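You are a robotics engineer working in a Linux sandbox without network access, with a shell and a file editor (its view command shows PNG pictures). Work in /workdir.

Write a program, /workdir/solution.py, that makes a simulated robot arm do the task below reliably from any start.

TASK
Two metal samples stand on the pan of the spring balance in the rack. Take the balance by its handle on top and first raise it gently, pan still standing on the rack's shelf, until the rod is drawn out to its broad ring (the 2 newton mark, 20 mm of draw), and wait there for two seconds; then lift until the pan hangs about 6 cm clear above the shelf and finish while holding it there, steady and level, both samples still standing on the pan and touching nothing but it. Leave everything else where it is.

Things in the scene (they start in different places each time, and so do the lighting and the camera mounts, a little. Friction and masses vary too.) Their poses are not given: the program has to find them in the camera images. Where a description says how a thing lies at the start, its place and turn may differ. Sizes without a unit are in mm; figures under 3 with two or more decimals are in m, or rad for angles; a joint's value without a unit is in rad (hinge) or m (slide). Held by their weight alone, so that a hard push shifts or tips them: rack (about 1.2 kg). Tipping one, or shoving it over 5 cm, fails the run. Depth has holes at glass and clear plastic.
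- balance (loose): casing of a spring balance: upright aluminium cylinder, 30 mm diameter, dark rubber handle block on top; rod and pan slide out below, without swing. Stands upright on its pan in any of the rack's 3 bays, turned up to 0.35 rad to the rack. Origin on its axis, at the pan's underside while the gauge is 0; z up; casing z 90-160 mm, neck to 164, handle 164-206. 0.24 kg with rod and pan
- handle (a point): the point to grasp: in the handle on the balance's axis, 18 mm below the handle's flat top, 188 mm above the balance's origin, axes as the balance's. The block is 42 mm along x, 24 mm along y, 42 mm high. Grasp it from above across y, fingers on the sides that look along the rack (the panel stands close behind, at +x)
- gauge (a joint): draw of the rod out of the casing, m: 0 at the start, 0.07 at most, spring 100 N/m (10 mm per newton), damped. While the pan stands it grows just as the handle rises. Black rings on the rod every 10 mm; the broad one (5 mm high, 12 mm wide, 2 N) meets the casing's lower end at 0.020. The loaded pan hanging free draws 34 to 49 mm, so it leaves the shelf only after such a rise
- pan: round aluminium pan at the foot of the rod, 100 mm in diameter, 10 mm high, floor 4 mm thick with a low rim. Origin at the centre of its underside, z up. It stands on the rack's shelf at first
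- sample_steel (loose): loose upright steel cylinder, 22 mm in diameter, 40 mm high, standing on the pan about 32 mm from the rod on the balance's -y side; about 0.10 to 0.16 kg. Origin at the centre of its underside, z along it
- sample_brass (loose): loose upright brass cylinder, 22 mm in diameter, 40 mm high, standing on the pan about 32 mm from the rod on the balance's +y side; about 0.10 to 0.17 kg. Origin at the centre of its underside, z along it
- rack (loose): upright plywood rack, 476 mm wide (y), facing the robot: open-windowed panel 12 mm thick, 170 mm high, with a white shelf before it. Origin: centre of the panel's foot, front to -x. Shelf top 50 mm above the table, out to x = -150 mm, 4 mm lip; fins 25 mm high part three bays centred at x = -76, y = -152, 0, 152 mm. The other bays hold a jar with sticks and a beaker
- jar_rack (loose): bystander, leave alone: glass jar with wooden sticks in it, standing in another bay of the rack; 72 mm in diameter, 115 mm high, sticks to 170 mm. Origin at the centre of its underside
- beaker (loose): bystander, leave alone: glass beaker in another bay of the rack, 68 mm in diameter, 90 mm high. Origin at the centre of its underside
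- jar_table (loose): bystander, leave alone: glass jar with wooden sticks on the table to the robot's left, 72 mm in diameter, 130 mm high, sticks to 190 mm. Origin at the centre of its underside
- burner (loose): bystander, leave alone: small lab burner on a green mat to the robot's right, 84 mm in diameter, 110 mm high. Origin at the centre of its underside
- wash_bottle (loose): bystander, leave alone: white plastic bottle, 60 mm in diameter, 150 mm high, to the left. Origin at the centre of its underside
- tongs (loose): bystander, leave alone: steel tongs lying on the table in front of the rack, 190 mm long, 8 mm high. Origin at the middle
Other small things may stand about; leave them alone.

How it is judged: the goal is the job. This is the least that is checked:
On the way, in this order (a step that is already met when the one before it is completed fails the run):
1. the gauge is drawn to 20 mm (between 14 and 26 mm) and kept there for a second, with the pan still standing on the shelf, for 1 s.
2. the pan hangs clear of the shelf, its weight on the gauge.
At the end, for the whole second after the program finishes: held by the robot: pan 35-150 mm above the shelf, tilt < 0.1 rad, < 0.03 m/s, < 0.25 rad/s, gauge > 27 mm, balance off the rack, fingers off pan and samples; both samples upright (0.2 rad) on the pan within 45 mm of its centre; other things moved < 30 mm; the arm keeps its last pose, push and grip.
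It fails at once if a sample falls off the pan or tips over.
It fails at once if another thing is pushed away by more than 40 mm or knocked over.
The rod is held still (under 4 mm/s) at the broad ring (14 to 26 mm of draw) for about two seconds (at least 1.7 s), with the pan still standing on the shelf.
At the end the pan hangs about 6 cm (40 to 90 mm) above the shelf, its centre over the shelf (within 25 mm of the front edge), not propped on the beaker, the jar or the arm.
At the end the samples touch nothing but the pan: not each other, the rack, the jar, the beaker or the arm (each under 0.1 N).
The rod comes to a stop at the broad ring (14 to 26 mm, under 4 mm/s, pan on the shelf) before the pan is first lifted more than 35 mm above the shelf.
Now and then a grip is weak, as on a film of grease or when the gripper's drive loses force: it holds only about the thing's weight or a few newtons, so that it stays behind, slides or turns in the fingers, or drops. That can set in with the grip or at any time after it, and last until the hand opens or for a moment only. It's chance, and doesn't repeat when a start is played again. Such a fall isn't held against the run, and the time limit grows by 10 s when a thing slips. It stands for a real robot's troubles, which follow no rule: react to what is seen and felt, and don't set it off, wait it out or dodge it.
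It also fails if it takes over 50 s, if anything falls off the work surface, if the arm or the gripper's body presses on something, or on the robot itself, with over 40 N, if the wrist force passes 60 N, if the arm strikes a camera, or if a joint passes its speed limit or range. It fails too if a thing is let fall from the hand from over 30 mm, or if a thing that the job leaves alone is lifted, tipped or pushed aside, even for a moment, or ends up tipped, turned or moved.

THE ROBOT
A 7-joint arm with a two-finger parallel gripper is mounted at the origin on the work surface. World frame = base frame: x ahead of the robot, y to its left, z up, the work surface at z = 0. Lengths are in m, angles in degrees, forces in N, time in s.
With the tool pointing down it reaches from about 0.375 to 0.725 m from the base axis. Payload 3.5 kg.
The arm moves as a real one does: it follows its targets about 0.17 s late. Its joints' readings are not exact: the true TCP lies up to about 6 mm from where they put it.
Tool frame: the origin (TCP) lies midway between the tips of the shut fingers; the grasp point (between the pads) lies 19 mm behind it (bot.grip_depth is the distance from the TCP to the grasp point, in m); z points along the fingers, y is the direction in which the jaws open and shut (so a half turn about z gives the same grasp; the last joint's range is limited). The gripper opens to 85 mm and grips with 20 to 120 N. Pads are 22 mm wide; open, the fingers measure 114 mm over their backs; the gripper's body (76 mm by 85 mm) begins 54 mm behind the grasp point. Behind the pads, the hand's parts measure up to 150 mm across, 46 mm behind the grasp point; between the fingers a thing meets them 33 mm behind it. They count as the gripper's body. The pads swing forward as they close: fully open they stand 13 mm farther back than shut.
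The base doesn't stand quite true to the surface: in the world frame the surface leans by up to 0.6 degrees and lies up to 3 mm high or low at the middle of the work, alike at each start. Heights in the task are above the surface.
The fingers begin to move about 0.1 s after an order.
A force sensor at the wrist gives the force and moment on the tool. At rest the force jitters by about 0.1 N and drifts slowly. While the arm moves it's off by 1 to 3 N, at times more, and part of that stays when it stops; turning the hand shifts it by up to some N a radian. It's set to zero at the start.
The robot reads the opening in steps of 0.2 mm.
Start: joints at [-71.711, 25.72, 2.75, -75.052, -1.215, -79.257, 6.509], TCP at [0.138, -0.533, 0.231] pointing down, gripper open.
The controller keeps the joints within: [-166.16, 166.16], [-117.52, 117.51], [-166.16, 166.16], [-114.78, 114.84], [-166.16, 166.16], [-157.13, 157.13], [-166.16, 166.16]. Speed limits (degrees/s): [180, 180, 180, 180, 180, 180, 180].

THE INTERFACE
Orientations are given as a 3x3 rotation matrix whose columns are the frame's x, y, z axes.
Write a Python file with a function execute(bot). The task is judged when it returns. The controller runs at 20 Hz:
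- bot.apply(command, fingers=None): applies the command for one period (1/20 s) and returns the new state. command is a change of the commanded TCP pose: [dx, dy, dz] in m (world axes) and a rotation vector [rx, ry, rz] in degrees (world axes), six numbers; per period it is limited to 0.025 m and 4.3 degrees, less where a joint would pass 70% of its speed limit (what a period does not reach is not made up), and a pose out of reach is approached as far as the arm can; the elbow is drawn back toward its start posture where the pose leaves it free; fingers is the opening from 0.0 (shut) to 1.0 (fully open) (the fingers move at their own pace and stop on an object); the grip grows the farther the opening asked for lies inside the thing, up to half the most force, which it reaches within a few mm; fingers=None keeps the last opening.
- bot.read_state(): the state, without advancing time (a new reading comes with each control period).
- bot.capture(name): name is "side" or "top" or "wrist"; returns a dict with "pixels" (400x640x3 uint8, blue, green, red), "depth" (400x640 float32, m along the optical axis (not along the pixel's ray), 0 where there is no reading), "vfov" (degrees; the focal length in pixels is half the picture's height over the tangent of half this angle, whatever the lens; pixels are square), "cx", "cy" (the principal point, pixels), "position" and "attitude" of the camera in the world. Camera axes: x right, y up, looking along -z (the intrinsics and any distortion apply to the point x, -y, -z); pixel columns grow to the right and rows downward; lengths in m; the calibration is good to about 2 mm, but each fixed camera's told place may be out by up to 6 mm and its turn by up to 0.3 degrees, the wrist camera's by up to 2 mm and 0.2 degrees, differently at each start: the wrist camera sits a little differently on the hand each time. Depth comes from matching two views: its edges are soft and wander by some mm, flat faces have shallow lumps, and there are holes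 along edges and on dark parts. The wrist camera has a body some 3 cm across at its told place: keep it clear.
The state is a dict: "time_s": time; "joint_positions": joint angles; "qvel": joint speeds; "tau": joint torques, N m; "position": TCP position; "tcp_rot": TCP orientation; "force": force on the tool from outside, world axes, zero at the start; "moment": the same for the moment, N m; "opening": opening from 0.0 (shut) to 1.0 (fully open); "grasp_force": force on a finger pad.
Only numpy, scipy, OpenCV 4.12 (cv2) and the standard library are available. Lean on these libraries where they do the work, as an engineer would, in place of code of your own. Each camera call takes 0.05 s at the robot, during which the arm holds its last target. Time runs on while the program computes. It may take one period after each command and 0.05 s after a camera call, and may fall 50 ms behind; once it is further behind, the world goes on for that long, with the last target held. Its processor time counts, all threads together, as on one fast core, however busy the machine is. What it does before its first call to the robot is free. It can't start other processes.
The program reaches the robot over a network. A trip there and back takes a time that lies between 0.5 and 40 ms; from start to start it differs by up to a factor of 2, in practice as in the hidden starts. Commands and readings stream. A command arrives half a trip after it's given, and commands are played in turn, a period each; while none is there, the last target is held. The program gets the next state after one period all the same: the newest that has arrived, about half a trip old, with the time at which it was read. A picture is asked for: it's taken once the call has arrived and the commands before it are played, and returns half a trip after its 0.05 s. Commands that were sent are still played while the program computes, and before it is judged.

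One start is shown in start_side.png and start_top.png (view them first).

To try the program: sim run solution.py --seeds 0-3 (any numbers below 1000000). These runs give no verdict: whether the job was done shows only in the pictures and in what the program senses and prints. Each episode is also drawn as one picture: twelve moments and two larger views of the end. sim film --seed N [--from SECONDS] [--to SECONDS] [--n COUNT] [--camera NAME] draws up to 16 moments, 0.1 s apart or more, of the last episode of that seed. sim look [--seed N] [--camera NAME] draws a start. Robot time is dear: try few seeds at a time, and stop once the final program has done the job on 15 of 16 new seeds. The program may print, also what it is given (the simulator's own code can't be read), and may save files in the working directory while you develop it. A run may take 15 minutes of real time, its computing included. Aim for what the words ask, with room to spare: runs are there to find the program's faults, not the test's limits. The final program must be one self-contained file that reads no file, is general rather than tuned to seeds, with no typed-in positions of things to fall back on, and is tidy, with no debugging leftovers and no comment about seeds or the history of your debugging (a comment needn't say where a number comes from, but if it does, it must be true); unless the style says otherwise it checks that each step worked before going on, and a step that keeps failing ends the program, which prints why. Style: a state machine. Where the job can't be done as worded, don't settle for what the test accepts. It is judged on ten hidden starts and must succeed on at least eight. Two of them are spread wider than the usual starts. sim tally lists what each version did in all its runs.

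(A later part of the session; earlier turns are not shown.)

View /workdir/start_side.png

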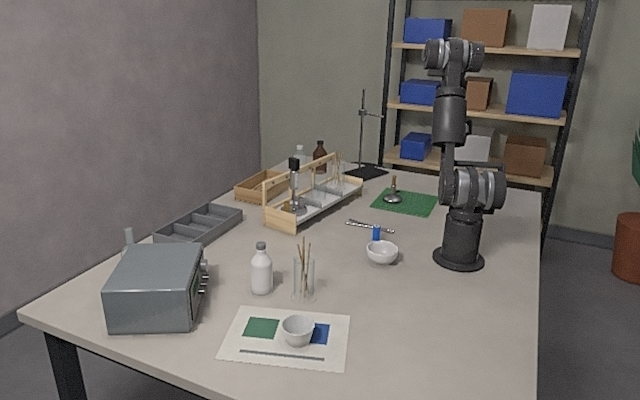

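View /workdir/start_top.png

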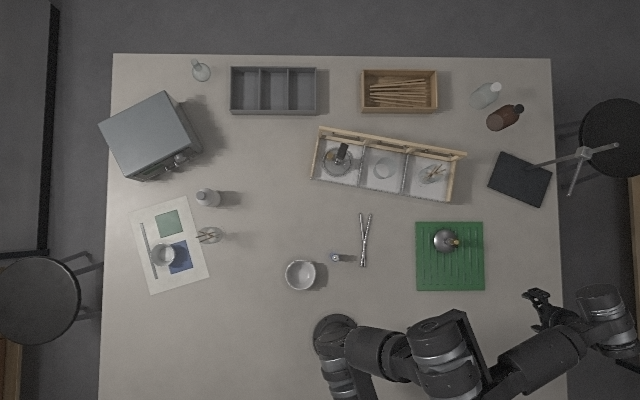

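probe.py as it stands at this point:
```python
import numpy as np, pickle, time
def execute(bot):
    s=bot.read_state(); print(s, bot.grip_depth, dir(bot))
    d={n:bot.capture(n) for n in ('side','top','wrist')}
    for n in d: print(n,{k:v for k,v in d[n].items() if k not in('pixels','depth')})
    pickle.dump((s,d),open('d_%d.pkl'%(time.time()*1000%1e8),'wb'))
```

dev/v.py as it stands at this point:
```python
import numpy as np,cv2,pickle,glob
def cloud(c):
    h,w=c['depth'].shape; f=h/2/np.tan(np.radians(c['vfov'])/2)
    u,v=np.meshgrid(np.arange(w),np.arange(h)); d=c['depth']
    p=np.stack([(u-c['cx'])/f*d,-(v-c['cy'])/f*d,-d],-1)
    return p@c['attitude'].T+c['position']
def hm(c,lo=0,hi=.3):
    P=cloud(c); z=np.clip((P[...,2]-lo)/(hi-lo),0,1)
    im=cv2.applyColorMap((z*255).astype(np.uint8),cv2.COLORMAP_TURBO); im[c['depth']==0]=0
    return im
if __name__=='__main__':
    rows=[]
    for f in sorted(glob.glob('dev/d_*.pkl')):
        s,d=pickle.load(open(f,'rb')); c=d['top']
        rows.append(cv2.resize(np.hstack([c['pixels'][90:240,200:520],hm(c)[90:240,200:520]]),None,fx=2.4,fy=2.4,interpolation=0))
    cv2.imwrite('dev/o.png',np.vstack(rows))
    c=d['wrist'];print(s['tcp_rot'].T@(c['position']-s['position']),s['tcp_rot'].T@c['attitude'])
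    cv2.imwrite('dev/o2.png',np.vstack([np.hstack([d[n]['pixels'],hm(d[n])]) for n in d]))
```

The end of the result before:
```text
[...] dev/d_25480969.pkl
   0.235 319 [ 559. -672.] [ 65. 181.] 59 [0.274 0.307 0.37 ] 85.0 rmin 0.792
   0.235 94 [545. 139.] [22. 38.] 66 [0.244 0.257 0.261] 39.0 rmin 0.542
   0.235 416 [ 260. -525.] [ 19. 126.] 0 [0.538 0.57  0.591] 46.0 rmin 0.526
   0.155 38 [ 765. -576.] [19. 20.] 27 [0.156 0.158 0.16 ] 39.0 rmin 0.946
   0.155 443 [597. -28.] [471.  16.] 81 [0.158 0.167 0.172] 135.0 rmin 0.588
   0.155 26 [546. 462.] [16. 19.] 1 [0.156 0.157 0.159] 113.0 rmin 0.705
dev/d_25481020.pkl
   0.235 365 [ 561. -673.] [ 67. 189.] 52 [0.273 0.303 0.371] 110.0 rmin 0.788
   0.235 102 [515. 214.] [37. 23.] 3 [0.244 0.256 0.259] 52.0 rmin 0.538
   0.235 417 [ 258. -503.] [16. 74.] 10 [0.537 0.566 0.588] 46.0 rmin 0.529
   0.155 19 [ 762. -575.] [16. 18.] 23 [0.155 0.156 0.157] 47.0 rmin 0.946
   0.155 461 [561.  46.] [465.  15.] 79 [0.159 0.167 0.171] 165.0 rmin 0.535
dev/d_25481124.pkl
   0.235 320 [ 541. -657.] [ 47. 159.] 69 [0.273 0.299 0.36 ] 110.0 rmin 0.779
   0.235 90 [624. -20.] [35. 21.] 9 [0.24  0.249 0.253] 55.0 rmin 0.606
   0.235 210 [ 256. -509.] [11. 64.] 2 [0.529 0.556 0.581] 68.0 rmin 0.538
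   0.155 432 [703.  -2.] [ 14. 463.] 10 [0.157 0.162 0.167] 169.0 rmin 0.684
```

```bash
cd /workdir; cat > probe.py <<'E'
import numpy as np, pickle, time, cv2
from scipy import ndimage as ni
from scipy.spatial.transform import Rotation as Rot
def cloud(c):
    h,w=c['depth'].shape; f=h/2/np.tan(np.radians(c['vfov'])/2)
    u,v=np.meshgrid(np.arange(w),np.arange(h)); d=c['depth']
    p=np.stack([(u-c['cx'])/f*d,-(v-c['cy'])/f*d,-d],-1)
    return p@c['attitude'].T+c['position']
def down(y): return np.array([[np.cos(y),np.sin(y),0],[np.sin(y),-np.cos(y),0],[0,0,-1]])
def rect(p):
    (x,y),(a,b),t=cv2.minAreaRect((p[:,:2]*1000).astype(np.float32)); t=np.radians(t+(90 if b>a else 0))
    return np.array([x,y])/1000,max(a,b),min(a,b),(t+np.pi/2)%np.pi-np.pi/2
def execute(bot):
    s=bot.read_state(); cp=s['position'].copy(); cR=s['tcp_rot'].copy(); log=[]; pics={}
    def step(p,R,f=None):
        nonlocal cp,cR
        s=bot.apply(np.r_[p-cp,Rot.from_matrix(R@cR.T).as_rotvec(degrees=True)],f); cp,cR=p.copy(),R.copy(); log.append(dict(s,cp=cp)); return s
    def move(p,R,T,f=None):
        p0,R0=cp.copy(),cR.copy(); rv=Rot.from_matrix(R@R0.T).as_rotvec(); n=int(T*20)
        for i in range(1,n+1):
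            a=i/n; a=a**3*(10-15*a+6*a*a); step(p0+(p-p0)*a,Rot.from_rotvec(rv*a).as_matrix()@R0,f)
    def wait(T,f=None):
        for i in range(int(T*20)): step(cp,cR,f)
    def cap(k):
        c=bot.capture('wrist'); pics[k]=(c,bot.read_state()); return c
    c=bot.capture('top'); pics['top']=(c,s); P=cloud(c)
    L,n=ni.label((c['depth']>0)&(P[...,2]>.235)&(P[...,2]<.28)&(P[...,0]>.35)&(abs(P[...,1])<.45),np.ones((3,3)))
    i=np.argmax(np.bincount(L[L>0])); h,_,_,yaw=rect(P[L==i]); print(h,yaw)
    move(np.array([.2,-.45,.33]),cR,1.2)
    R=down(yaw)
    move(np.r_[h,.33]-R[:,0]*.05,R,3); wait(.6); c=cap('view')
    P=cloud(c); m=(c['depth']>0)&(abs(P[...,2]-.256)<.012)&(np.linalg.norm(P[...,:2]-h,axis=-1)<.04)
    z=np.median(P[m][:,2]); m&=P[...,2]>z-.003
    h,a,b,yaw=rect(P[m]); print(h,z,a,b,yaw); R=down(yaw)
    move(np.r_[h,z+.02],R,1.2); wait(.6); cap('hover')
    move(np.r_[h,z-.037],R,1.5); wait(.6); cap('open')
    for f in np.linspace(1,0.15,25): step(cp,cR,f)
    wait(.6); cap('closed')
    move(cp+[0,0,.02],R,1.5); wait(2.3); cap('ring')
    move(cp+[0,0,.082],R,4); wait(2); cap('up')
    pickle.dump((log,pics),open('dev/p_%d.pkl'%(time.time()*1000%1e8),'wb'))
E
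sim run probe.py --seeds 0-1; ls dev pics
```

```text
seed 0: ran (22.12 s)
  peaks (forces smoothed over 0.04 s; joint_speed as a share of its limit): {'wrist_N': 4.99, 'joint_speed': 0.25}
  printed:
    [0.51588611 0.2137225 ] 0.014561801776795225
    [0.51354614 0.20695595] 0.2551177387446688 40.25555419921875 22.41922378540039 -0.04358622650661825
seed 1: ran (22.19 s)
  peaks (forces smoothed over 0.04 s; joint_speed as a share of its limit): {'wrist_N': 5.34, 'joint_speed': 0.19}
  printed:
    [ 0.6238598  -0.02062798] 0.10846329408495681
    [ 0.62921161 -0.03292588] 0.2524851089563168 40.26662826538086 22.243080139160156 0.10894998677416878
seed 0 drawn, picture: /workdir/pics/film_6_0.png
seed 1 drawn, picture: /workdir/pics/film_6_1.png
2 run
dev:
coarse.py
d_25480937.pkl
d_25480969.pkl
d_25481020.pkl
d_25481124.pkl
o.png
o2.png
p_25577436.pkl
p_25578626.pkl
v.py

pics:
film_6_0.png
film_6_1.png
```

```bash
cd /workdir; cat > dev/w.py <<'E'
import sys; sys.path.insert(0,'dev')
from v import *
np.set_printoptions(precision=4,suppress=True,linewidth=200)
fs=sorted(glob.glob('dev/p_*.pkl'))
for j,f in enumerate(fs):
    log,pics=pickle.load(open(f,'rb'))
    ks=['view','hover','open','closed','ring','up']
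    cv2.imwrite(f'dev/w{j}.png',np.vstack([np.hstack([pics[k][0]['pixels'] for k in ks[:3]]),np.hstack([hm(pics[k][0],0,.3) for k in ks[:3]]),np.hstack([pics[k][0]['pixels'] for k in ks[3:]]),np.hstack([hm(pics[k][0],0,.4) for k in ks[3:]])]))
    if j==0:
      for s in log[150::3]: print('%.2f'%s['time_s'],s['position'],(s['position']-s['cp'])*1000,s['force'].round(2),s['moment'].round(2),'%.1f %.1f'%(s['opening']*85,s['grasp_force']))
E
python3 dev/w.py
```

View /workdir/dev/w0.png

View /workdir/pics/film_6_0.png

```text
7.74 [0.5126 0.206  0.245 ] [-0.9284 -0.9314 11.9757] [-1.36  0.18  0.07] [0.   0.03 0.01] 84.9 0.0
7.89 [0.5125 0.206  0.235 ] [-0.9999 -0.966   9.9685] [-0.53  0.22  0.39] [-0.01  0.02  0.02] 84.9 0.0
8.04 [0.5125 0.206  0.2269] [-1.0392 -0.9856  6.7701] [-1.18 -0.03 -0.35] [-0.    0.03  0.  ] 84.9 0.0
8.19 [0.5125 0.206  0.2216] [-1.0444 -1.004   3.3545] [-1.1   0.02  0.2 ] [-0.01  0.02  0.02] 84.9 0.0
8.34 [0.5125 0.206  0.2192] [-1.041  -1.0017  1.117 ] [-1.45 -0.6   0.75] [-0.01  0.05  0.02] 84.9 0.0
8.49 [0.5124 0.2059 0.2185] [-1.1498 -1.0666  0.4117] [-1.04 -0.48  0.2 ] [-0.01  0.04  0.01] 84.9 0.0
8.64 [0.512  0.2057 0.218 ] [-1.5504 -1.2713 -0.1174] [-1.31 -0.82 -0.02] [-0.02  0.04  0.02] 84.9 0.0
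8.79 [0.5116 0.2055 0.2176] [-1.9127 -1.4332 -0.5103] [-0.91 -0.4  -0.15] [-0.    0.04  0.  ] 84.9 0.0
9.01 [0.5122 0.2058 0.2182] [-1.3613 -1.1639  0.0404] [-1.18 -0.44  0.16] [-0.01  0.04  0.02] 84.9 0.0
9.16 [0.5124 0.2059 0.2183] [-1.175  -1.0896  0.2148] [-1.12 -0.45 -0.14] [-0.02  0.04  0.  ] 82.4 0.0
9.31 [0.5124 0.2059 0.2184] [-1.1052 -1.0464  0.2882] [-1.21 -0.79 -0.06] [-0.03  0.04  0.01] 73.5 0.0
9.46 [0.5125 0.2059 0.2184] [-1.0502 -1.0062  0.3261] [-1.17 -0.49 -0.09] [-0.01  0.03  0.02] 64.4 0.0
9.61 [0.5125 0.206  0.2185] [-1.0232 -0.9742  0.3547] [-1.06 -0.61 -0.1 ] [-0.02  0.04  0.01] 55.3 0.0
9.76 [0.5125 0.206  0.2185] [-1.0051 -0.9756  0.3531] [-1.25 -0.74 -0.05] [-0.    0.03  0.01] 46.4 0.0
9.91 [0.5126 0.206  0.2185] [-0.9884 -0.9762  0.3652] [-1.31 -0.73 -0.08] [-0.02  0.04  0.02] 37.3 0.0
10.06 [0.5126 0.206  0.2185] [-0.9726 -0.9779  0.367 ] [-0.89 -0.38  0.04] [-0.03  0.04  0.01] 28.3 0.0
10.21 [0.5135 0.207  0.2187] [-0.0265  0.045   0.5903] [-1.78  0.26  1.01] [0.44 0.2  0.04] 23.0 58.7
10.36 [0.5135 0.2069 0.2187] [-0.0933 -0.0451  0.5593] [-1.14  0.27  1.81] [0.63 0.09 0.04] 23.0 58.7
10.51 [0.5132 0.2066 0.2187] [-0.3076 -0.3628  0.5599] [-0.44  1.11  1.9 ] [ 0.76 -0.12 -0.  ] 23.0 58.8
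10.66 [0.513  0.2063 0.2187] [-0.5159 -0.6504  0.5844] [0.09 0.72 2.44] [ 0.79 -0.2  -0.01] 23.0 58.8
10.81 [0.5129 0.2061 0.2187] [-0.642  -0.8288  0.59  ] [-0.23  0.92  3.05] [ 0.82 -0.27 -0.03] 23.0 58.9
11.03 [0.5128 0.206  0.2187] [-0.7698 -0.9337  0.4074] [-0.01  1.16  3.68] [ 0.84 -0.35 -0.05] 23.0 59.0
11.18 [0.5126 0.2059 0.2187] [-0.9493 -1.0552 -0.5445] [-0.45  0.84  2.23] [ 0.76 -0.35 -0.03] 23.0 58.9
11.32 [0.5121 0.2055 0.219 ] [-1.4853 -1.4403 -2.3763] [-1.29 -0.05 -1.4 ] [ 0.33 -0.21 -0.01] 23.0 58.7
11.47 [0.5121 0.2055 0.2206] [-1.4131 -1.4318 -3.8455] [-0.71 -0.08 -2.36] [ 0.26 -0.17  0.01] 23.0 58.7
11.62 [0.5123 0.2056 0.223 ] [-1.2803 -1.3313 -5.1639] [-1.07 -0.33 -1.15] [ 0.2  -0.17 -0.  ] 23.0 58.7
11.78 [0.5123 0.2057 0.2264] [-1.2075 -1.2759 -5.3217] [-0.68 -0.73 -1.73] [ 0.12 -0.17 -0.01] 23.0 58.7
11.93 [0.5123 0.2057 0.2307] [-1.2134 -1.274  -4.1313] [-0.48 -1.09 -2.19] [-0.   -0.07 -0.01] 23.0 58.7
12.07 [0.5123 0.2057 0.2342] [-1.2069 -1.2758 -2.735 ] [-0.88 -0.56 -2.99] [-0.06 -0.02  0.01] 23.0 58.7
12.22 [0.5123 0.2058 0.2366] [-1.2265 -1.2015 -1.3022] [-1.26 -0.57 -2.82] [-0.08 -0.02  0.01] 23.0 58.8
12.38 [0.5123 0.2058 0.2379] [-1.2383 -1.1438 -0.2191] [-1.4  -0.37 -3.25] [-0.08  0.01  0.01] 23.0 58.8
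12.53 [0.5123 0.2058 0.2384] [-1.2405 -1.1177  0.2328] [-1.2  -0.45 -3.16] [-0.08 -0.01 -0.  ] 23.0 58.8
12.68 [0.5123 0.2058 0.2385] [-1.2525 -1.1272  0.4316] [-1.13 -0.62 -3.17] [-0.07 -0.01 -0.02] 23.0 58.8
12.82 [0.5123 0.2058 0.2387] [-1.2851 -1.1346  0.5643] [-0.94 -0.46 -3.15] [-0.07 -0.01 -0.01] 23.0 58.8
12.97 [0.5123 0.2058 0.2388] [-1.293  -1.1439  0.6755] [-0.92 -0.57 -3.11] [-0.07 -0.    0.01] 23.0 58.8
13.12 [0.5122 0.2058 0.2389] [-1.3162 -1.1551  0.7902] [-0.94 -0.67 -2.97] [-0.06 -0.02 -0.  ] 23.0 58.8
13.28 [0.5122 0.2058 0.239 ] [-1.3332 -1.1775  0.9002] [-0.97 -0.67 -3.37] [-0.08 -0.01 -0.02] 23.0 58.8
13.43 [0.5122 0.2058 0.2391] [-1.3493 -1.179   0.9938] [-1.06 -0.64 -3.01] [-0.07 -0.01 -0.  ] 23.0 58.8
13.57 [0.5122 0.2058 0.2392] [-1.3667 -1.1885  1.0921] [-1.07 -0.8  -3.28] [-0.08 -0.01  0.  ] 23.0 58.8
13.72 [0.5122 0.2058 0.2391] [-1.3448 -1.1746  0.9883] [-1.51 -0.81 -3.01] [-0.07 -0.02 -0.01] 23.0 58.8
13.88 [0.5123 0.2058 0.2388] [-1.2848 -1.1477  0.6535] [-1.23 -0.58 -2.83] [-0.06 -0.    0.01] 23.0 58.8
14.03 [0.5123 0.2058 0.2386] [-1.2635 -1.1231  0.4796] [-1.23 -0.63 -2.88] [-0.07  0.   -0.01] 23.0 58.8
14.18 [0.5123 0.2058 0.2385] [-1.2308 -1.1147  0.407 ] [-1.37 -0.46 -2.85] [-0.09  0.02 -0.  ] 23.0 58.8
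14.32 [0.5124 0.2059 0.2385] [-1.1689 -1.0442  0.3575] [-1.24 -0.49 -2.95] [-0.05  0.06 -0.  ] 23.0 58.8
14.47 [0.5124 0.2059 0.2385] [-1.132  -1.0107  0.353 ] [-1.4  -0.67 -2.79] [-0.04  0.07  0.02] 23.0 58.8
14.62 [0.5124 0.206  0.2385] [-1.1172 -0.9928  0.3504] [-1.49 -0.79 -3.03] [-0.06  0.1   0.01] 23.0 58.8
14.84 [0.5126 0.2061 0.2385] [-0.9797 -0.8223  0.3861] [-1.4  -0.43 -2.33] [0.08 0.06 0.01] 23.5 20.0
14.99 [0.5126 0.206  0.2386] [-0.9686 -0.9603  0.266 ] [-0.95 -0.4  -2.69] [0.06 0.06 0.02] 22.9 58.8
15.14 [0.5127 0.206  0.2387] [-0.8752 -0.9442 -0.1227] [-1.82 -0.49 -2.83] [0.   0.17 0.03] 22.9 58.8
15.29 [0.5129 0.2062 0.2391] [-0.68   -0.7566 -0.7117] [-1.44 -0.3  -2.83] [0.03 0.12 0.01] 22.9 58.8
15.44 [0.5128 0.2062 0.2399] [-0.7124 -0.7613 -1.5256] [-1.21 -0.56 -2.85] [0.07 0.06 0.01] 22.9 58.8
15.59 [0.5129 0.2062 0.2411] [-0.6366 -0.7378 -2.5918] [-1.16 -0.79 -2.97] [0.11 0.06 0.01] 22.9 58.8
15.74 [0.513  0.2063 0.2428] [-0.521  -0.7049 -3.8496] [-0.41 -0.12 -3.08] [0.15 0.07 0.01] 22.9 58.8
15.89 [0.5131 0.2062 0.2453] [-0.445  -0.7317 -4.8697] [-1.03  0.12 -3.87] [0.18 0.1  0.02] 22.9 58.8
16.04 [0.5129 0.206  0.2494] [-0.6562 -0.9579 -4.9154] [-0.55 -0.67 -3.81] [ 0.13 -0.01  0.01] 22.9 58.8
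16.19 [0.5124 0.2063 0.2538] [-1.1013 -0.6319 -5.2264] [-0.39 -0.5  -4.8 ] [-0.   -0.01 -0.  ] 22.9 58.9
16.34 [0.5122 0.2065 0.2585] [-1.3011 -0.4471 -5.6871] [-0.89 -0.84 -4.84] [-0.01  0.03  0.01] 22.9 58.9
16.49 [0.5123 0.2062 0.2636] [-1.2046 -0.7513 -6.0132] [-0.89 -0.18 -5.36] [0.   0.04 0.  ] 22.9 58.9
16.64 [0.5125 0.2061 0.2691] [-1.0799 -0.8969 -6.1517] [-1.22  0.09 -4.96] [0.02 0.05 0.  ] 22.9 58.9
16.79 [0.5125 0.206  0.2748] [-1.0528 -0.9732 -6.2333] [-1.07 -0.43 -5.64] [-0.01  0.05 -0.  ] 22.9 58.9
16.94 [0.5125 0.206  0.2806] [-1.0281 -0.9895 -6.1966] [-1.09 -0.92 -5.57] [-0.01  0.04  0.01] 22.9 58.9
17.09 [0.5125 0.206  0.2863] [-1.027  -0.9877 -6.034 ] [-0.86 -0.43 -4.28] [0.01 0.04 0.01] 22.9 58.9
17.24 [0.5125 0.206  0.2918] [-1.0213 -0.9974 -5.7371] [-1.07 -0.73 -4.93] [-0.01  0.07  0.01] 22.9 58.9
17.39 [0.5125 0.206  0.2971] [-1.0248 -1.0046 -5.2908] [-0.84 -0.67 -5.23] [-0.01  0.04  0.01] 22.9 58.9
17.54 [0.5125 0.206  0.302 ] [-1.0277 -1.0032 -4.7503] [-1.1  -0.   -5.78] [0.   0.06 0.02] 22.9 58.9
17.69 [0.5125 0.206  0.3064] [-1.0265 -0.9996 -4.117 ] [-1.75 -0.06 -5.32] [0.03 0.05 0.01] 22.9 58.9
17.84 [0.5125 0.206  0.3102] [-1.0303 -1.0011 -3.4061] [-1.02  0.21 -4.94] [-0.    0.04  0.03] 22.9 58.9
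17.99 [0.5125 0.206  0.3135] [-1.0397 -1.0057 -2.6634] [-1.23  0.03 -4.93] [0.   0.04 0.01] 22.9 58.9
18.14 [0.5125 0.2059 0.316 ] [-1.0359 -1.0061 -1.9061] [-1.46 -0.44 -4.83] [ 0.02  0.04 -0.  ] 22.9 58.9
18.29 [0.5125 0.2059 0.3179] [-1.04   -1.012  -1.1912] [-0.76 -0.49 -5.09] [0.   0.05 0.02] 22.9 58.9
18.44 [0.5125 0.2059 0.3193] [-1.0323 -1.0087 -0.5587] [-1.22 -0.41 -4.99] [-0.01  0.04  0.02] 22.9 58.9
18.59 [0.5125 0.2059 0.32  ] [-1.0458 -1.0158 -0.0491] [-1.22 -0.37 -4.59] [0.   0.02 0.  ] 22.9 58.9
18.74 [0.5125 0.2059 0.3204] [-1.0432 -1.0069  0.2383] [-1.2  -0.53 -4.9 ] [-0.01  0.04  0.01] 22.9 58.9
18.89 [0.5125 0.2059 0.3204] [-1.0469 -1.0274  0.3106] [-0.99 -0.33 -4.96] [-0.    0.04  0.  ] 22.9 58.9
19.04 [0.5125 0.2059 0.3204] [-1.0366 -1.0242  0.3297] [-1.18 -0.51 -5.23] [-0.01  0.04  0.02] 22.9 58.9
19.19 [0.5125 0.2059 0.3204] [-1.0334 -1.0107  0.3179] [-1.12 -0.4  -5.13] [-0.01  0.04  0.01] 22.9 58.9
19.34 [0.5125 0.2059 0.3204] [-1.021  -1.006   0.3304] [-1.12 -0.41 -5.41] [-0.01  0.05  0.  ] 22.9 58.9
19.49 [0.5125 0.206  0.3206] [-1.0341 -0.9832  0.4478] [-0.9  -0.7  -5.17] [-0.01  0.03  0.01] 22.9 58.9
19.64 [0.5125 0.206  0.3206] [-1.0246 -0.9867  0.4408] [-1.13 -0.07 -5.07] [0.04 0.05 0.  ] 22.9 58.9
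19.79 [0.5125 0.2059 0.3206] [-0.9992 -1.0141  0.4372] [-1.21 -0.27 -5.01] [-0.    0.04  0.01] 22.9 58.9
19.94 [0.5125 0.206  0.3206] [-1.0006 -0.9969  0.4429] [-1.08 -0.31 -5.1 ] [-0.    0.04  0.01] 22.9 58.9
20.09 [0.5125 0.206  0.3206] [-0.9998 -0.9815  0.4504] [-1.06 -0.39 -5.03] [-0.    0.04  0.01] 22.9 58.9
20.24 [0.5125 0.206  0.3206] [-1.0005 -0.9772  0.4357] [-1.11 -0.35 -4.87] [-0.01  0.07  0.02] 22.9 58.9
20.39 [0.5126 0.206  0.3206] [-0.9634 -0.987   0.4523] [-1.01 -0.51 -4.83] [-0.    0.04  0.02] 22.9 58.9
20.54 [0.5126 0.206  0.3206] [-0.9605 -0.9998  0.4335] [-0.99 -0.52 -4.85] [0.01 0.02 0.01] 22.9 58.9
20.69 [0.5126 0.206  0.3206] [-0.958  -0.9791  0.4384] [-0.79 -0.49 -4.77] [-0.    0.04  0.01] 22.9 58.9
```

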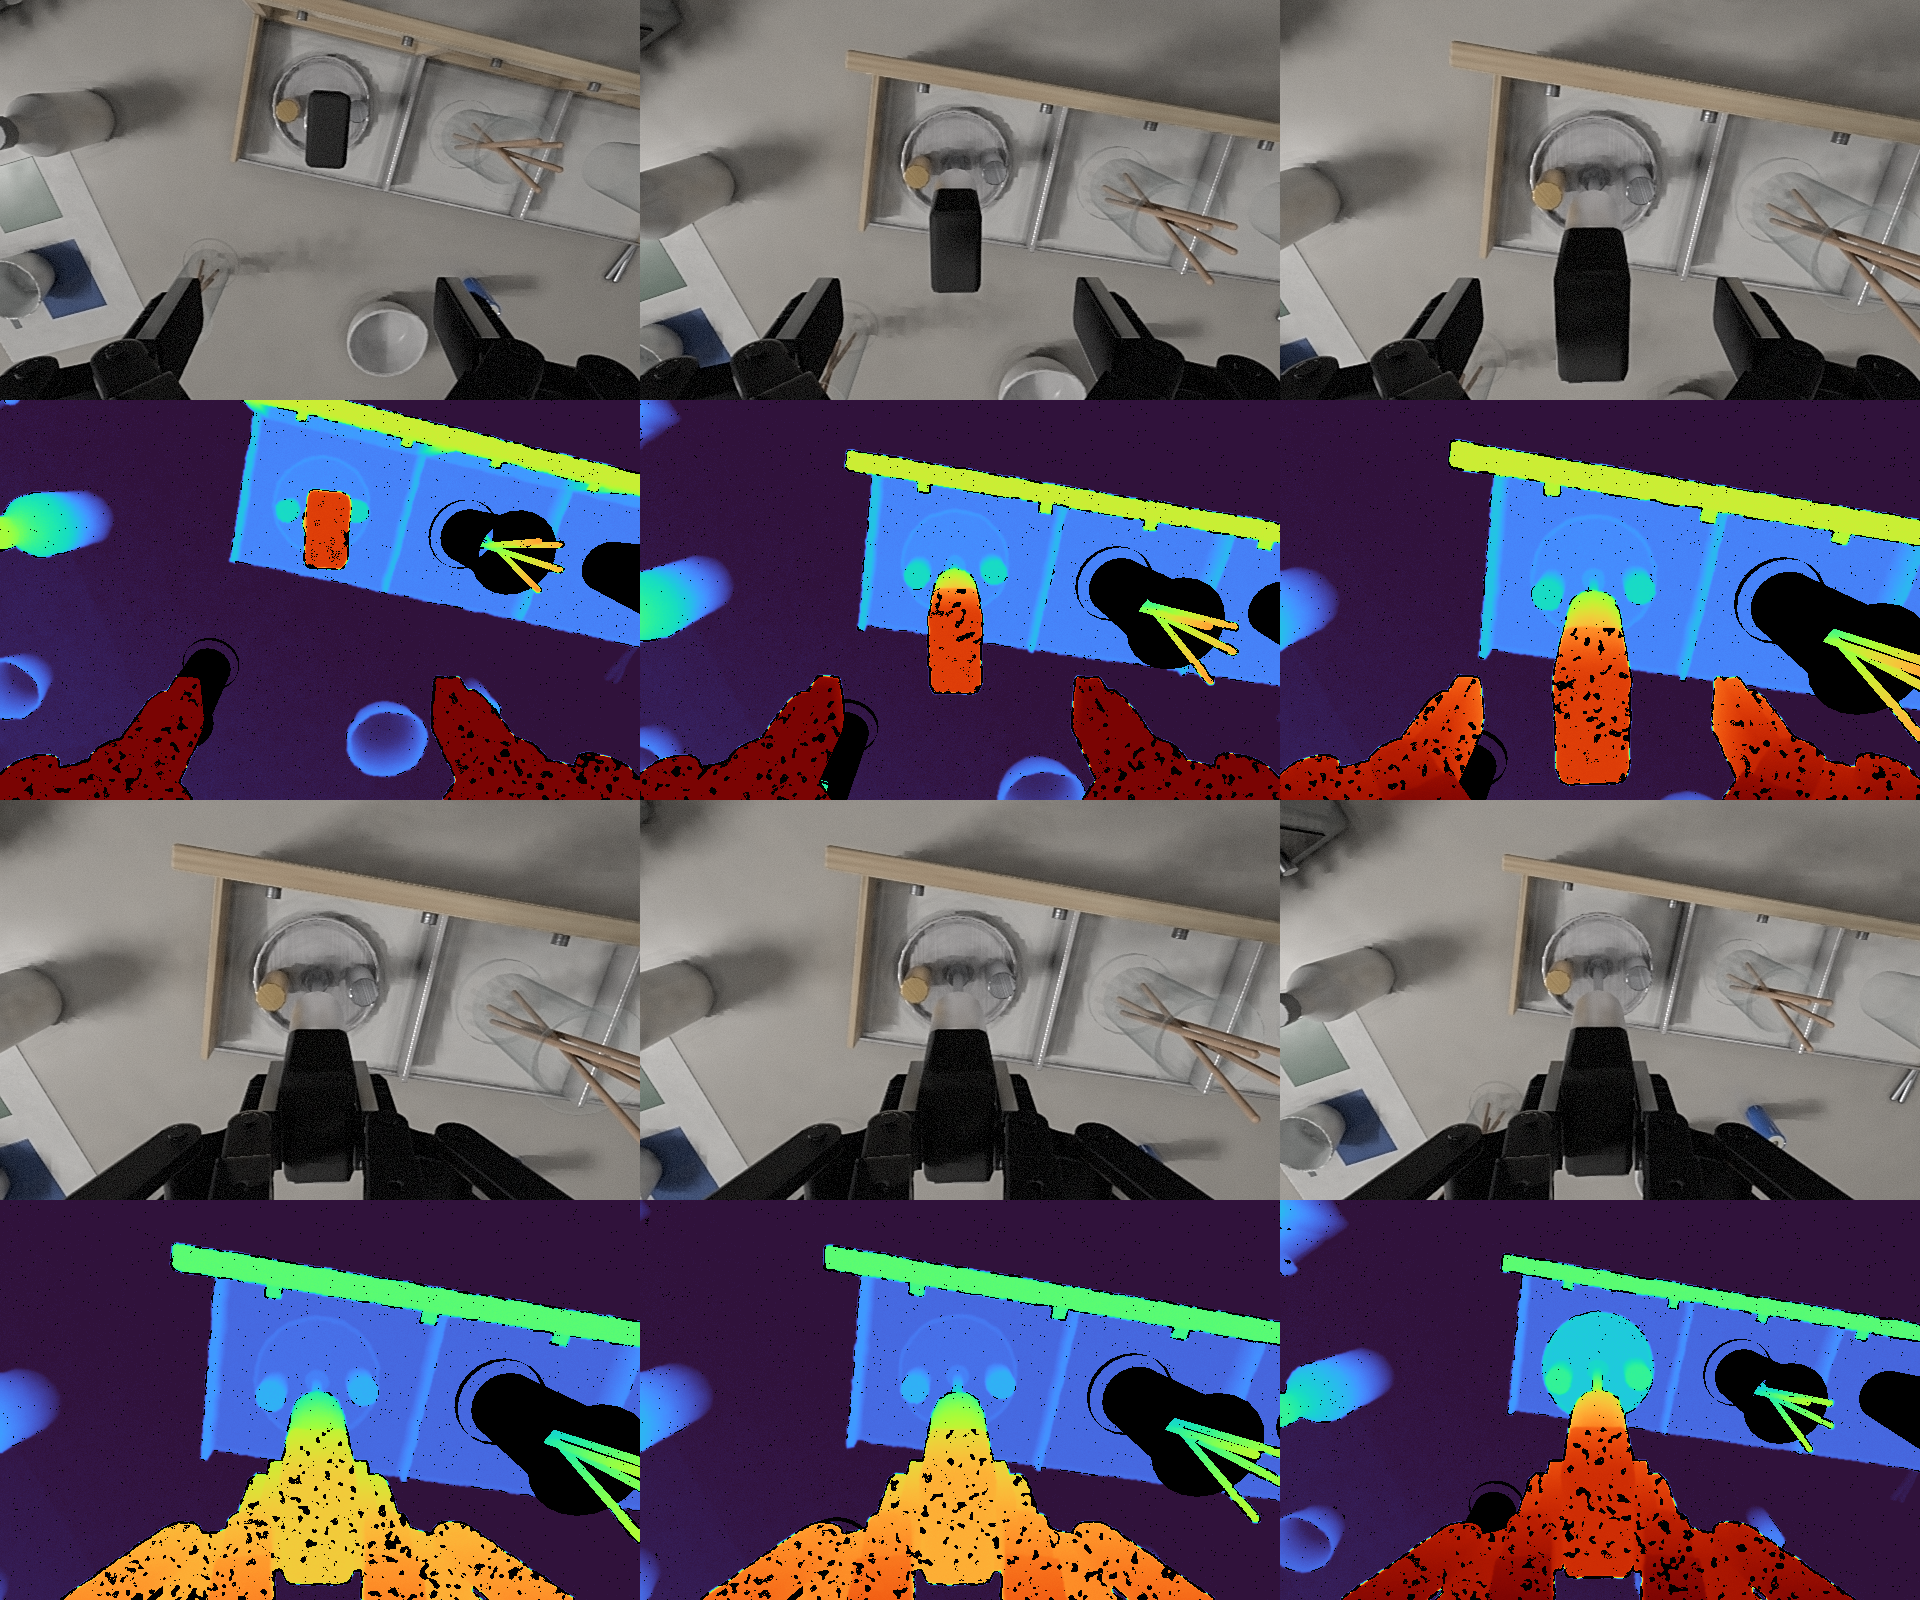

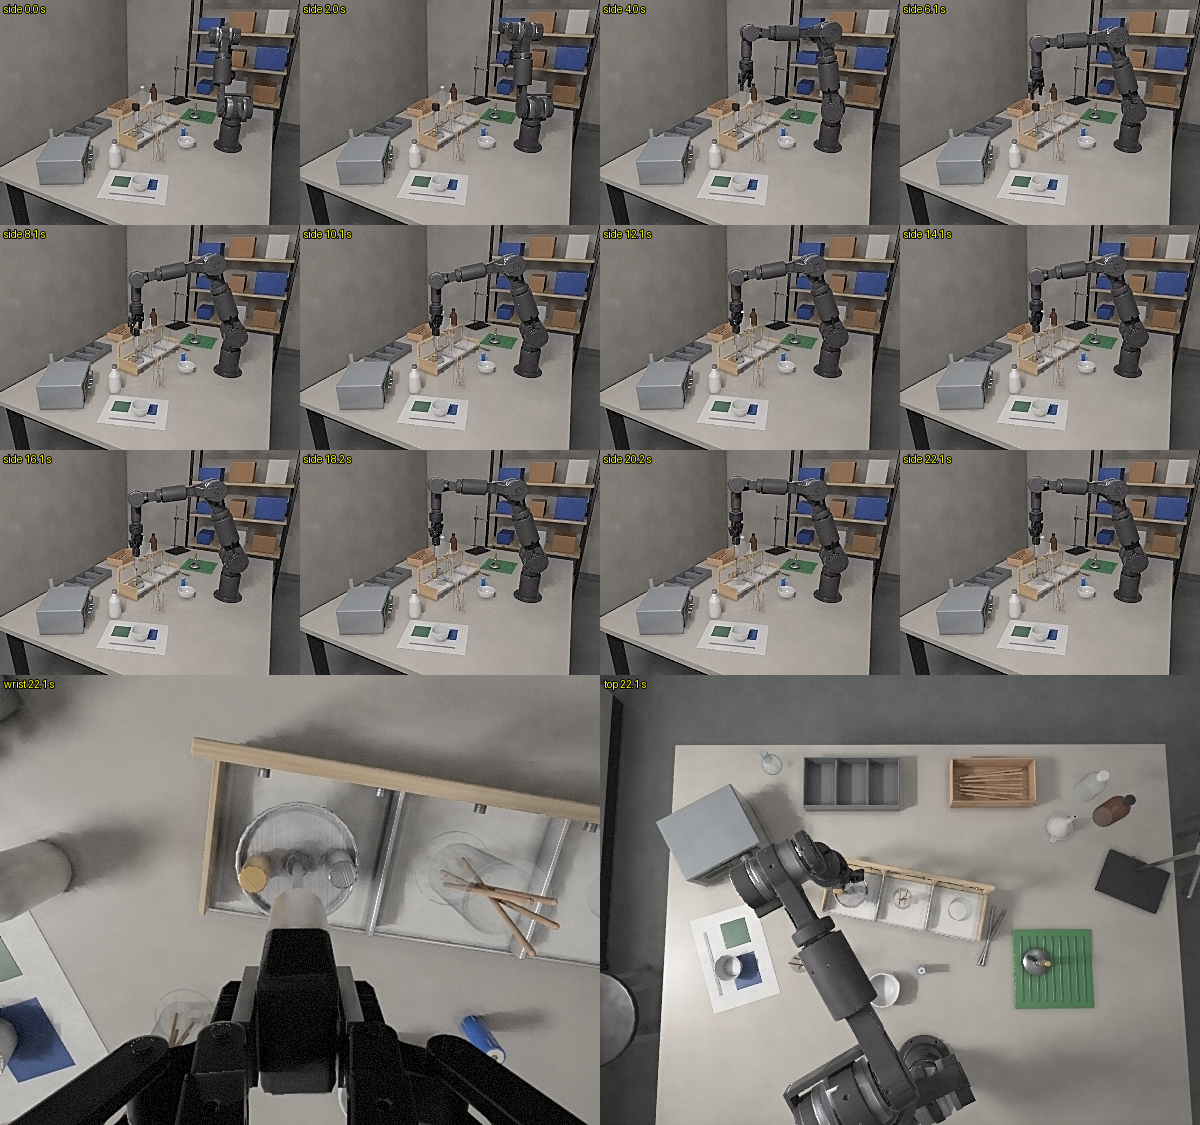

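```bash
cd /workdir; cat > dev/w2.py <<'E'
import sys; sys.path.insert(0,'dev')
from v import *
from scipy.spatial.transform import Rotation as Rot
np.set_printoptions(precision=4,suppress=True,linewidth=200)
fs=sorted(glob.glob('dev/p_*.pkl'))
def plane(p):
    A=np.c_[p[:,:2],np.ones(len(p))]; m=np.ones(len(p),bool)
    for i in range(4):
        k=np.linalg.lstsq(A[m],p[m,2],rcond=None)[0]; r=p[:,2]-A@k; s=1.5*np.median(abs(r)); m=abs(r)<2.5*s
    return k,s
ims=[]
for j,f in enumerate(fs):
    log,pics=pickle.load(open(f,'rb'))
    print(f,[ (round(s['time_s'],2),round(s['grasp_force'],1),round(s['opening']*85,1)) for s in log if s['time_s']>10 and s['grasp_force']<57])
    sc=pics['closed'][1]; row=[]
    for k in ['view','hover','open','closed','ring','up']:
        c,s=pics[k]; P=cloud(c); ok=c['depth']>0
        Q=(P-[*sc['position'][:2],0])@(sc['tcp_rot']*[1,-1,-1])  # handle frame
        Q[...,2]=P[...,2]
        r=np.hypot(Q[...,0],Q[...,1])
        top=Q[ok&(abs(Q[...,0])<.016)&(abs(Q[...,1])<.008)&(Q[...,2]>.24)]
        kt,st=plane(top)
        pan=Q[ok&(r>.017)&(r<.043)&(abs(Q[...,1])<.017+np.maximum(0,Q[...,0]-.02))&(Q[...,0]>0)&(Q[...,2]<.13)]
        sh=Q[ok&(r>.055)&(r<.075)&(abs(Q[...,2]-.05)<.008)]
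        zp=np.median(pan[:,2])
        smp=Q[ok&(r<.05)&(abs(Q[...,1])>.018)&(abs(Q[...,2]-zp-.04)<.004)]
        fr=Q[ok&(Q[...,0]>.012)&(Q[...,0]<.03)&(abs(Q[...,1])<.007)&(Q[...,2]>kt[2]-.036)&(Q[...,2]<kt[2]-.006)]
        print(k,'tcpz %.4f'%s['position'][2],'top',kt,'%.4f'%st,len(top),'rel %.4f'%(kt[2]-s['position'][2]),'pan',plane(pan)[0],'%.4f'%zp,len(pan),'shelf',plane(sh)[0],len(sh),'smp',np.median(smp[:,2]).round(4),(smp[:,1]>0).sum(),(smp[:,1]<0).sum(),'front',np.median(fr[:,0]).round(4) if len(fr) else None, 'Fz',s['force'].round(1), s['moment'].round(2))
        if k in('view','open','closed','up'):
            im=(255*(c['pixels']/255.)**.5).astype(np.uint8)
            row.append(cv2.resize(im[60:400,220:420],None,fx=2,fy=2))
    ims.append(np.hstack(row))
cv2.imwrite('dev/o.png',np.vstack(ims))
E
python3 dev/w2.py
```

View /workdir/dev/o.png

```text
dev/p_25577436.pkl [(10.01, 0.0, 31.3), (10.06, 0.0, 28.3), (10.11, 0.5, 25.4), (14.84, 20.0, 23.5)]
view tcpz 0.3304 top [-0.0073  0.0046  0.2554] 0.0007 1638 rel -0.0749 pan [-0.0151 -0.0005  0.0538] 0.0534 1182 shelf [-0.01    0.0083  0.0496] 7037 smp 0.0935 377 292 front 0.0216 Fz [-1.3 -0.7 -0.3] [-0.02  0.06  0.01]
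hover tcpz 0.2755 top [-0.0102  0.0117  0.2555] 0.0006 2168 rel -0.0200 pan [-0.0019  0.0066  0.0534] 0.0533 1449 shelf [-0.0087  0.0073  0.0497] 7092 smp 0.0934 476 451 front 0.0221 Fz [-1.2 -0.2 -0.1] [-0.01  0.05  0.  ]
open tcpz 0.2181 top [-0.0101  0.005   0.2555] 0.0005 4075 rel 0.0375 pan [-0.0096  0.007   0.0536] 0.0533 2016 shelf [-0.0089  0.0075  0.0497] 9562 smp 0.0934 689 636 front 0.0222 Fz [-1.  -0.6  0.1] [-0.02  0.05  0.03]
closed tcpz 0.2187 top [-0.0092 -0.0135  0.2555] 0.0005 4014 rel 0.0368 pan [-0.0105  0.005   0.0537] 0.0534 1994 shelf [-0.0093  0.0074  0.0497] 9435 smp 0.0935 658 634 front 0.0221 Fz [-0.1  1.1  3.2] [ 0.84 -0.29 -0.03]
ring tcpz 0.2385 top [-0.0131 -0.0185  0.2752] 0.0005 4027 rel 0.0368 pan [-0.0078 -0.0002  0.0538] 0.0535 1792 shelf [-0.0084  0.0068  0.0497] 8546 smp 0.0937 553 588 front 0.0218 Fz [-1.5 -0.4 -3.3] [0.08 0.03 0.02]
up tcpz 0.3205 top [-1.8617  0.0304  0.3426] 0.0294 4646 rel 0.0221 pan [-0.0049  0.0003  0.1116] 0.1115 1572 shelf [-0.0105  0.0064  0.0498] 4301 smp 0.1515 482 499 front 0.0217 Fz [-1.1 -0.4 -5.2] [0.01 0.05 0.02]
dev/p_25578626.pkl [(10.05, 0.0, 31.8), (10.1, 0.0, 28.8), (10.15, 0.0, 25.7), (10.2, 49.2, 23.2), (16.4, 55.8, 23.0)]
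view tcpz 0.3304 top [-0.0102 -0.0056  0.2527] 0.0007 1703 rel -0.0776 pan [-0.0098  0.0134  0.0509] 0.0507 1053 shelf [-0.0091  0.0081  0.0471] 7336 smp 0.0909 384 224 front 0.0221 Fz [ 0.3  1.  -0.1] [0.01 0.01 0.02]
hover tcpz 0.2729 top [-0.0071  0.0038  0.2529] 0.0006 2279 rel -0.0200 pan [-0.0054  0.0054  0.051 ] 0.0508 1465 shelf [-0.0099  0.007   0.0472] 7634 smp 0.0909 465 434 front 0.0228 Fz [ 0.   1.1 -0.1] [ 0.01 -0.    0.03]
open tcpz 0.2151 top [-0.007   0.007   0.2529] 0.0005 4438 rel 0.0377 pan [-0.0138  0.0084  0.0511] 0.0507 2013 shelf [-0.0085  0.0072  0.0471] 10469 smp 0.0909 691 684 front 0.0227 Fz [0.1 0.8 0.2] [ 0.01 -0.    0.02]
closed tcpz 0.2160 top [-0.0074  0.0065  0.253 ] 0.0005 4321 rel 0.0369 pan [-0.0112  0.0048  0.0512] 0.0509 1999 shelf [-0.0083  0.0077  0.0471] 10331 smp 0.091 680 673 front 0.0229 Fz [0.4 1.4 4.3] [ 0.65  0.06 -0.01]
ring tcpz 0.2360 top [-0.0069 -0.0046  0.2727] 0.0006 4274 rel 0.0368 pan [-0.007  -0.0034  0.0514] 0.0512 1790 shelf [-0.0088  0.0068  0.0472] 9335 smp 0.0913 595 589 front 0.0227 Fz [ 0.2  1.7 -2.9] [0.27 0.03 0.02]
up tcpz 0.3178 top [-0.0084 -0.0037  0.3522] 0.0007 4711 rel 0.0344 pan [-0.0067  0.0005  0.1072] 0.1071 1552 shelf [-0.0117  0.0068  0.0473] 4776 smp 0.1471 499 499 front 0.0231 Fz [ 0.3  0.6 -5.4] [0.02 0.02 0.01]
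```

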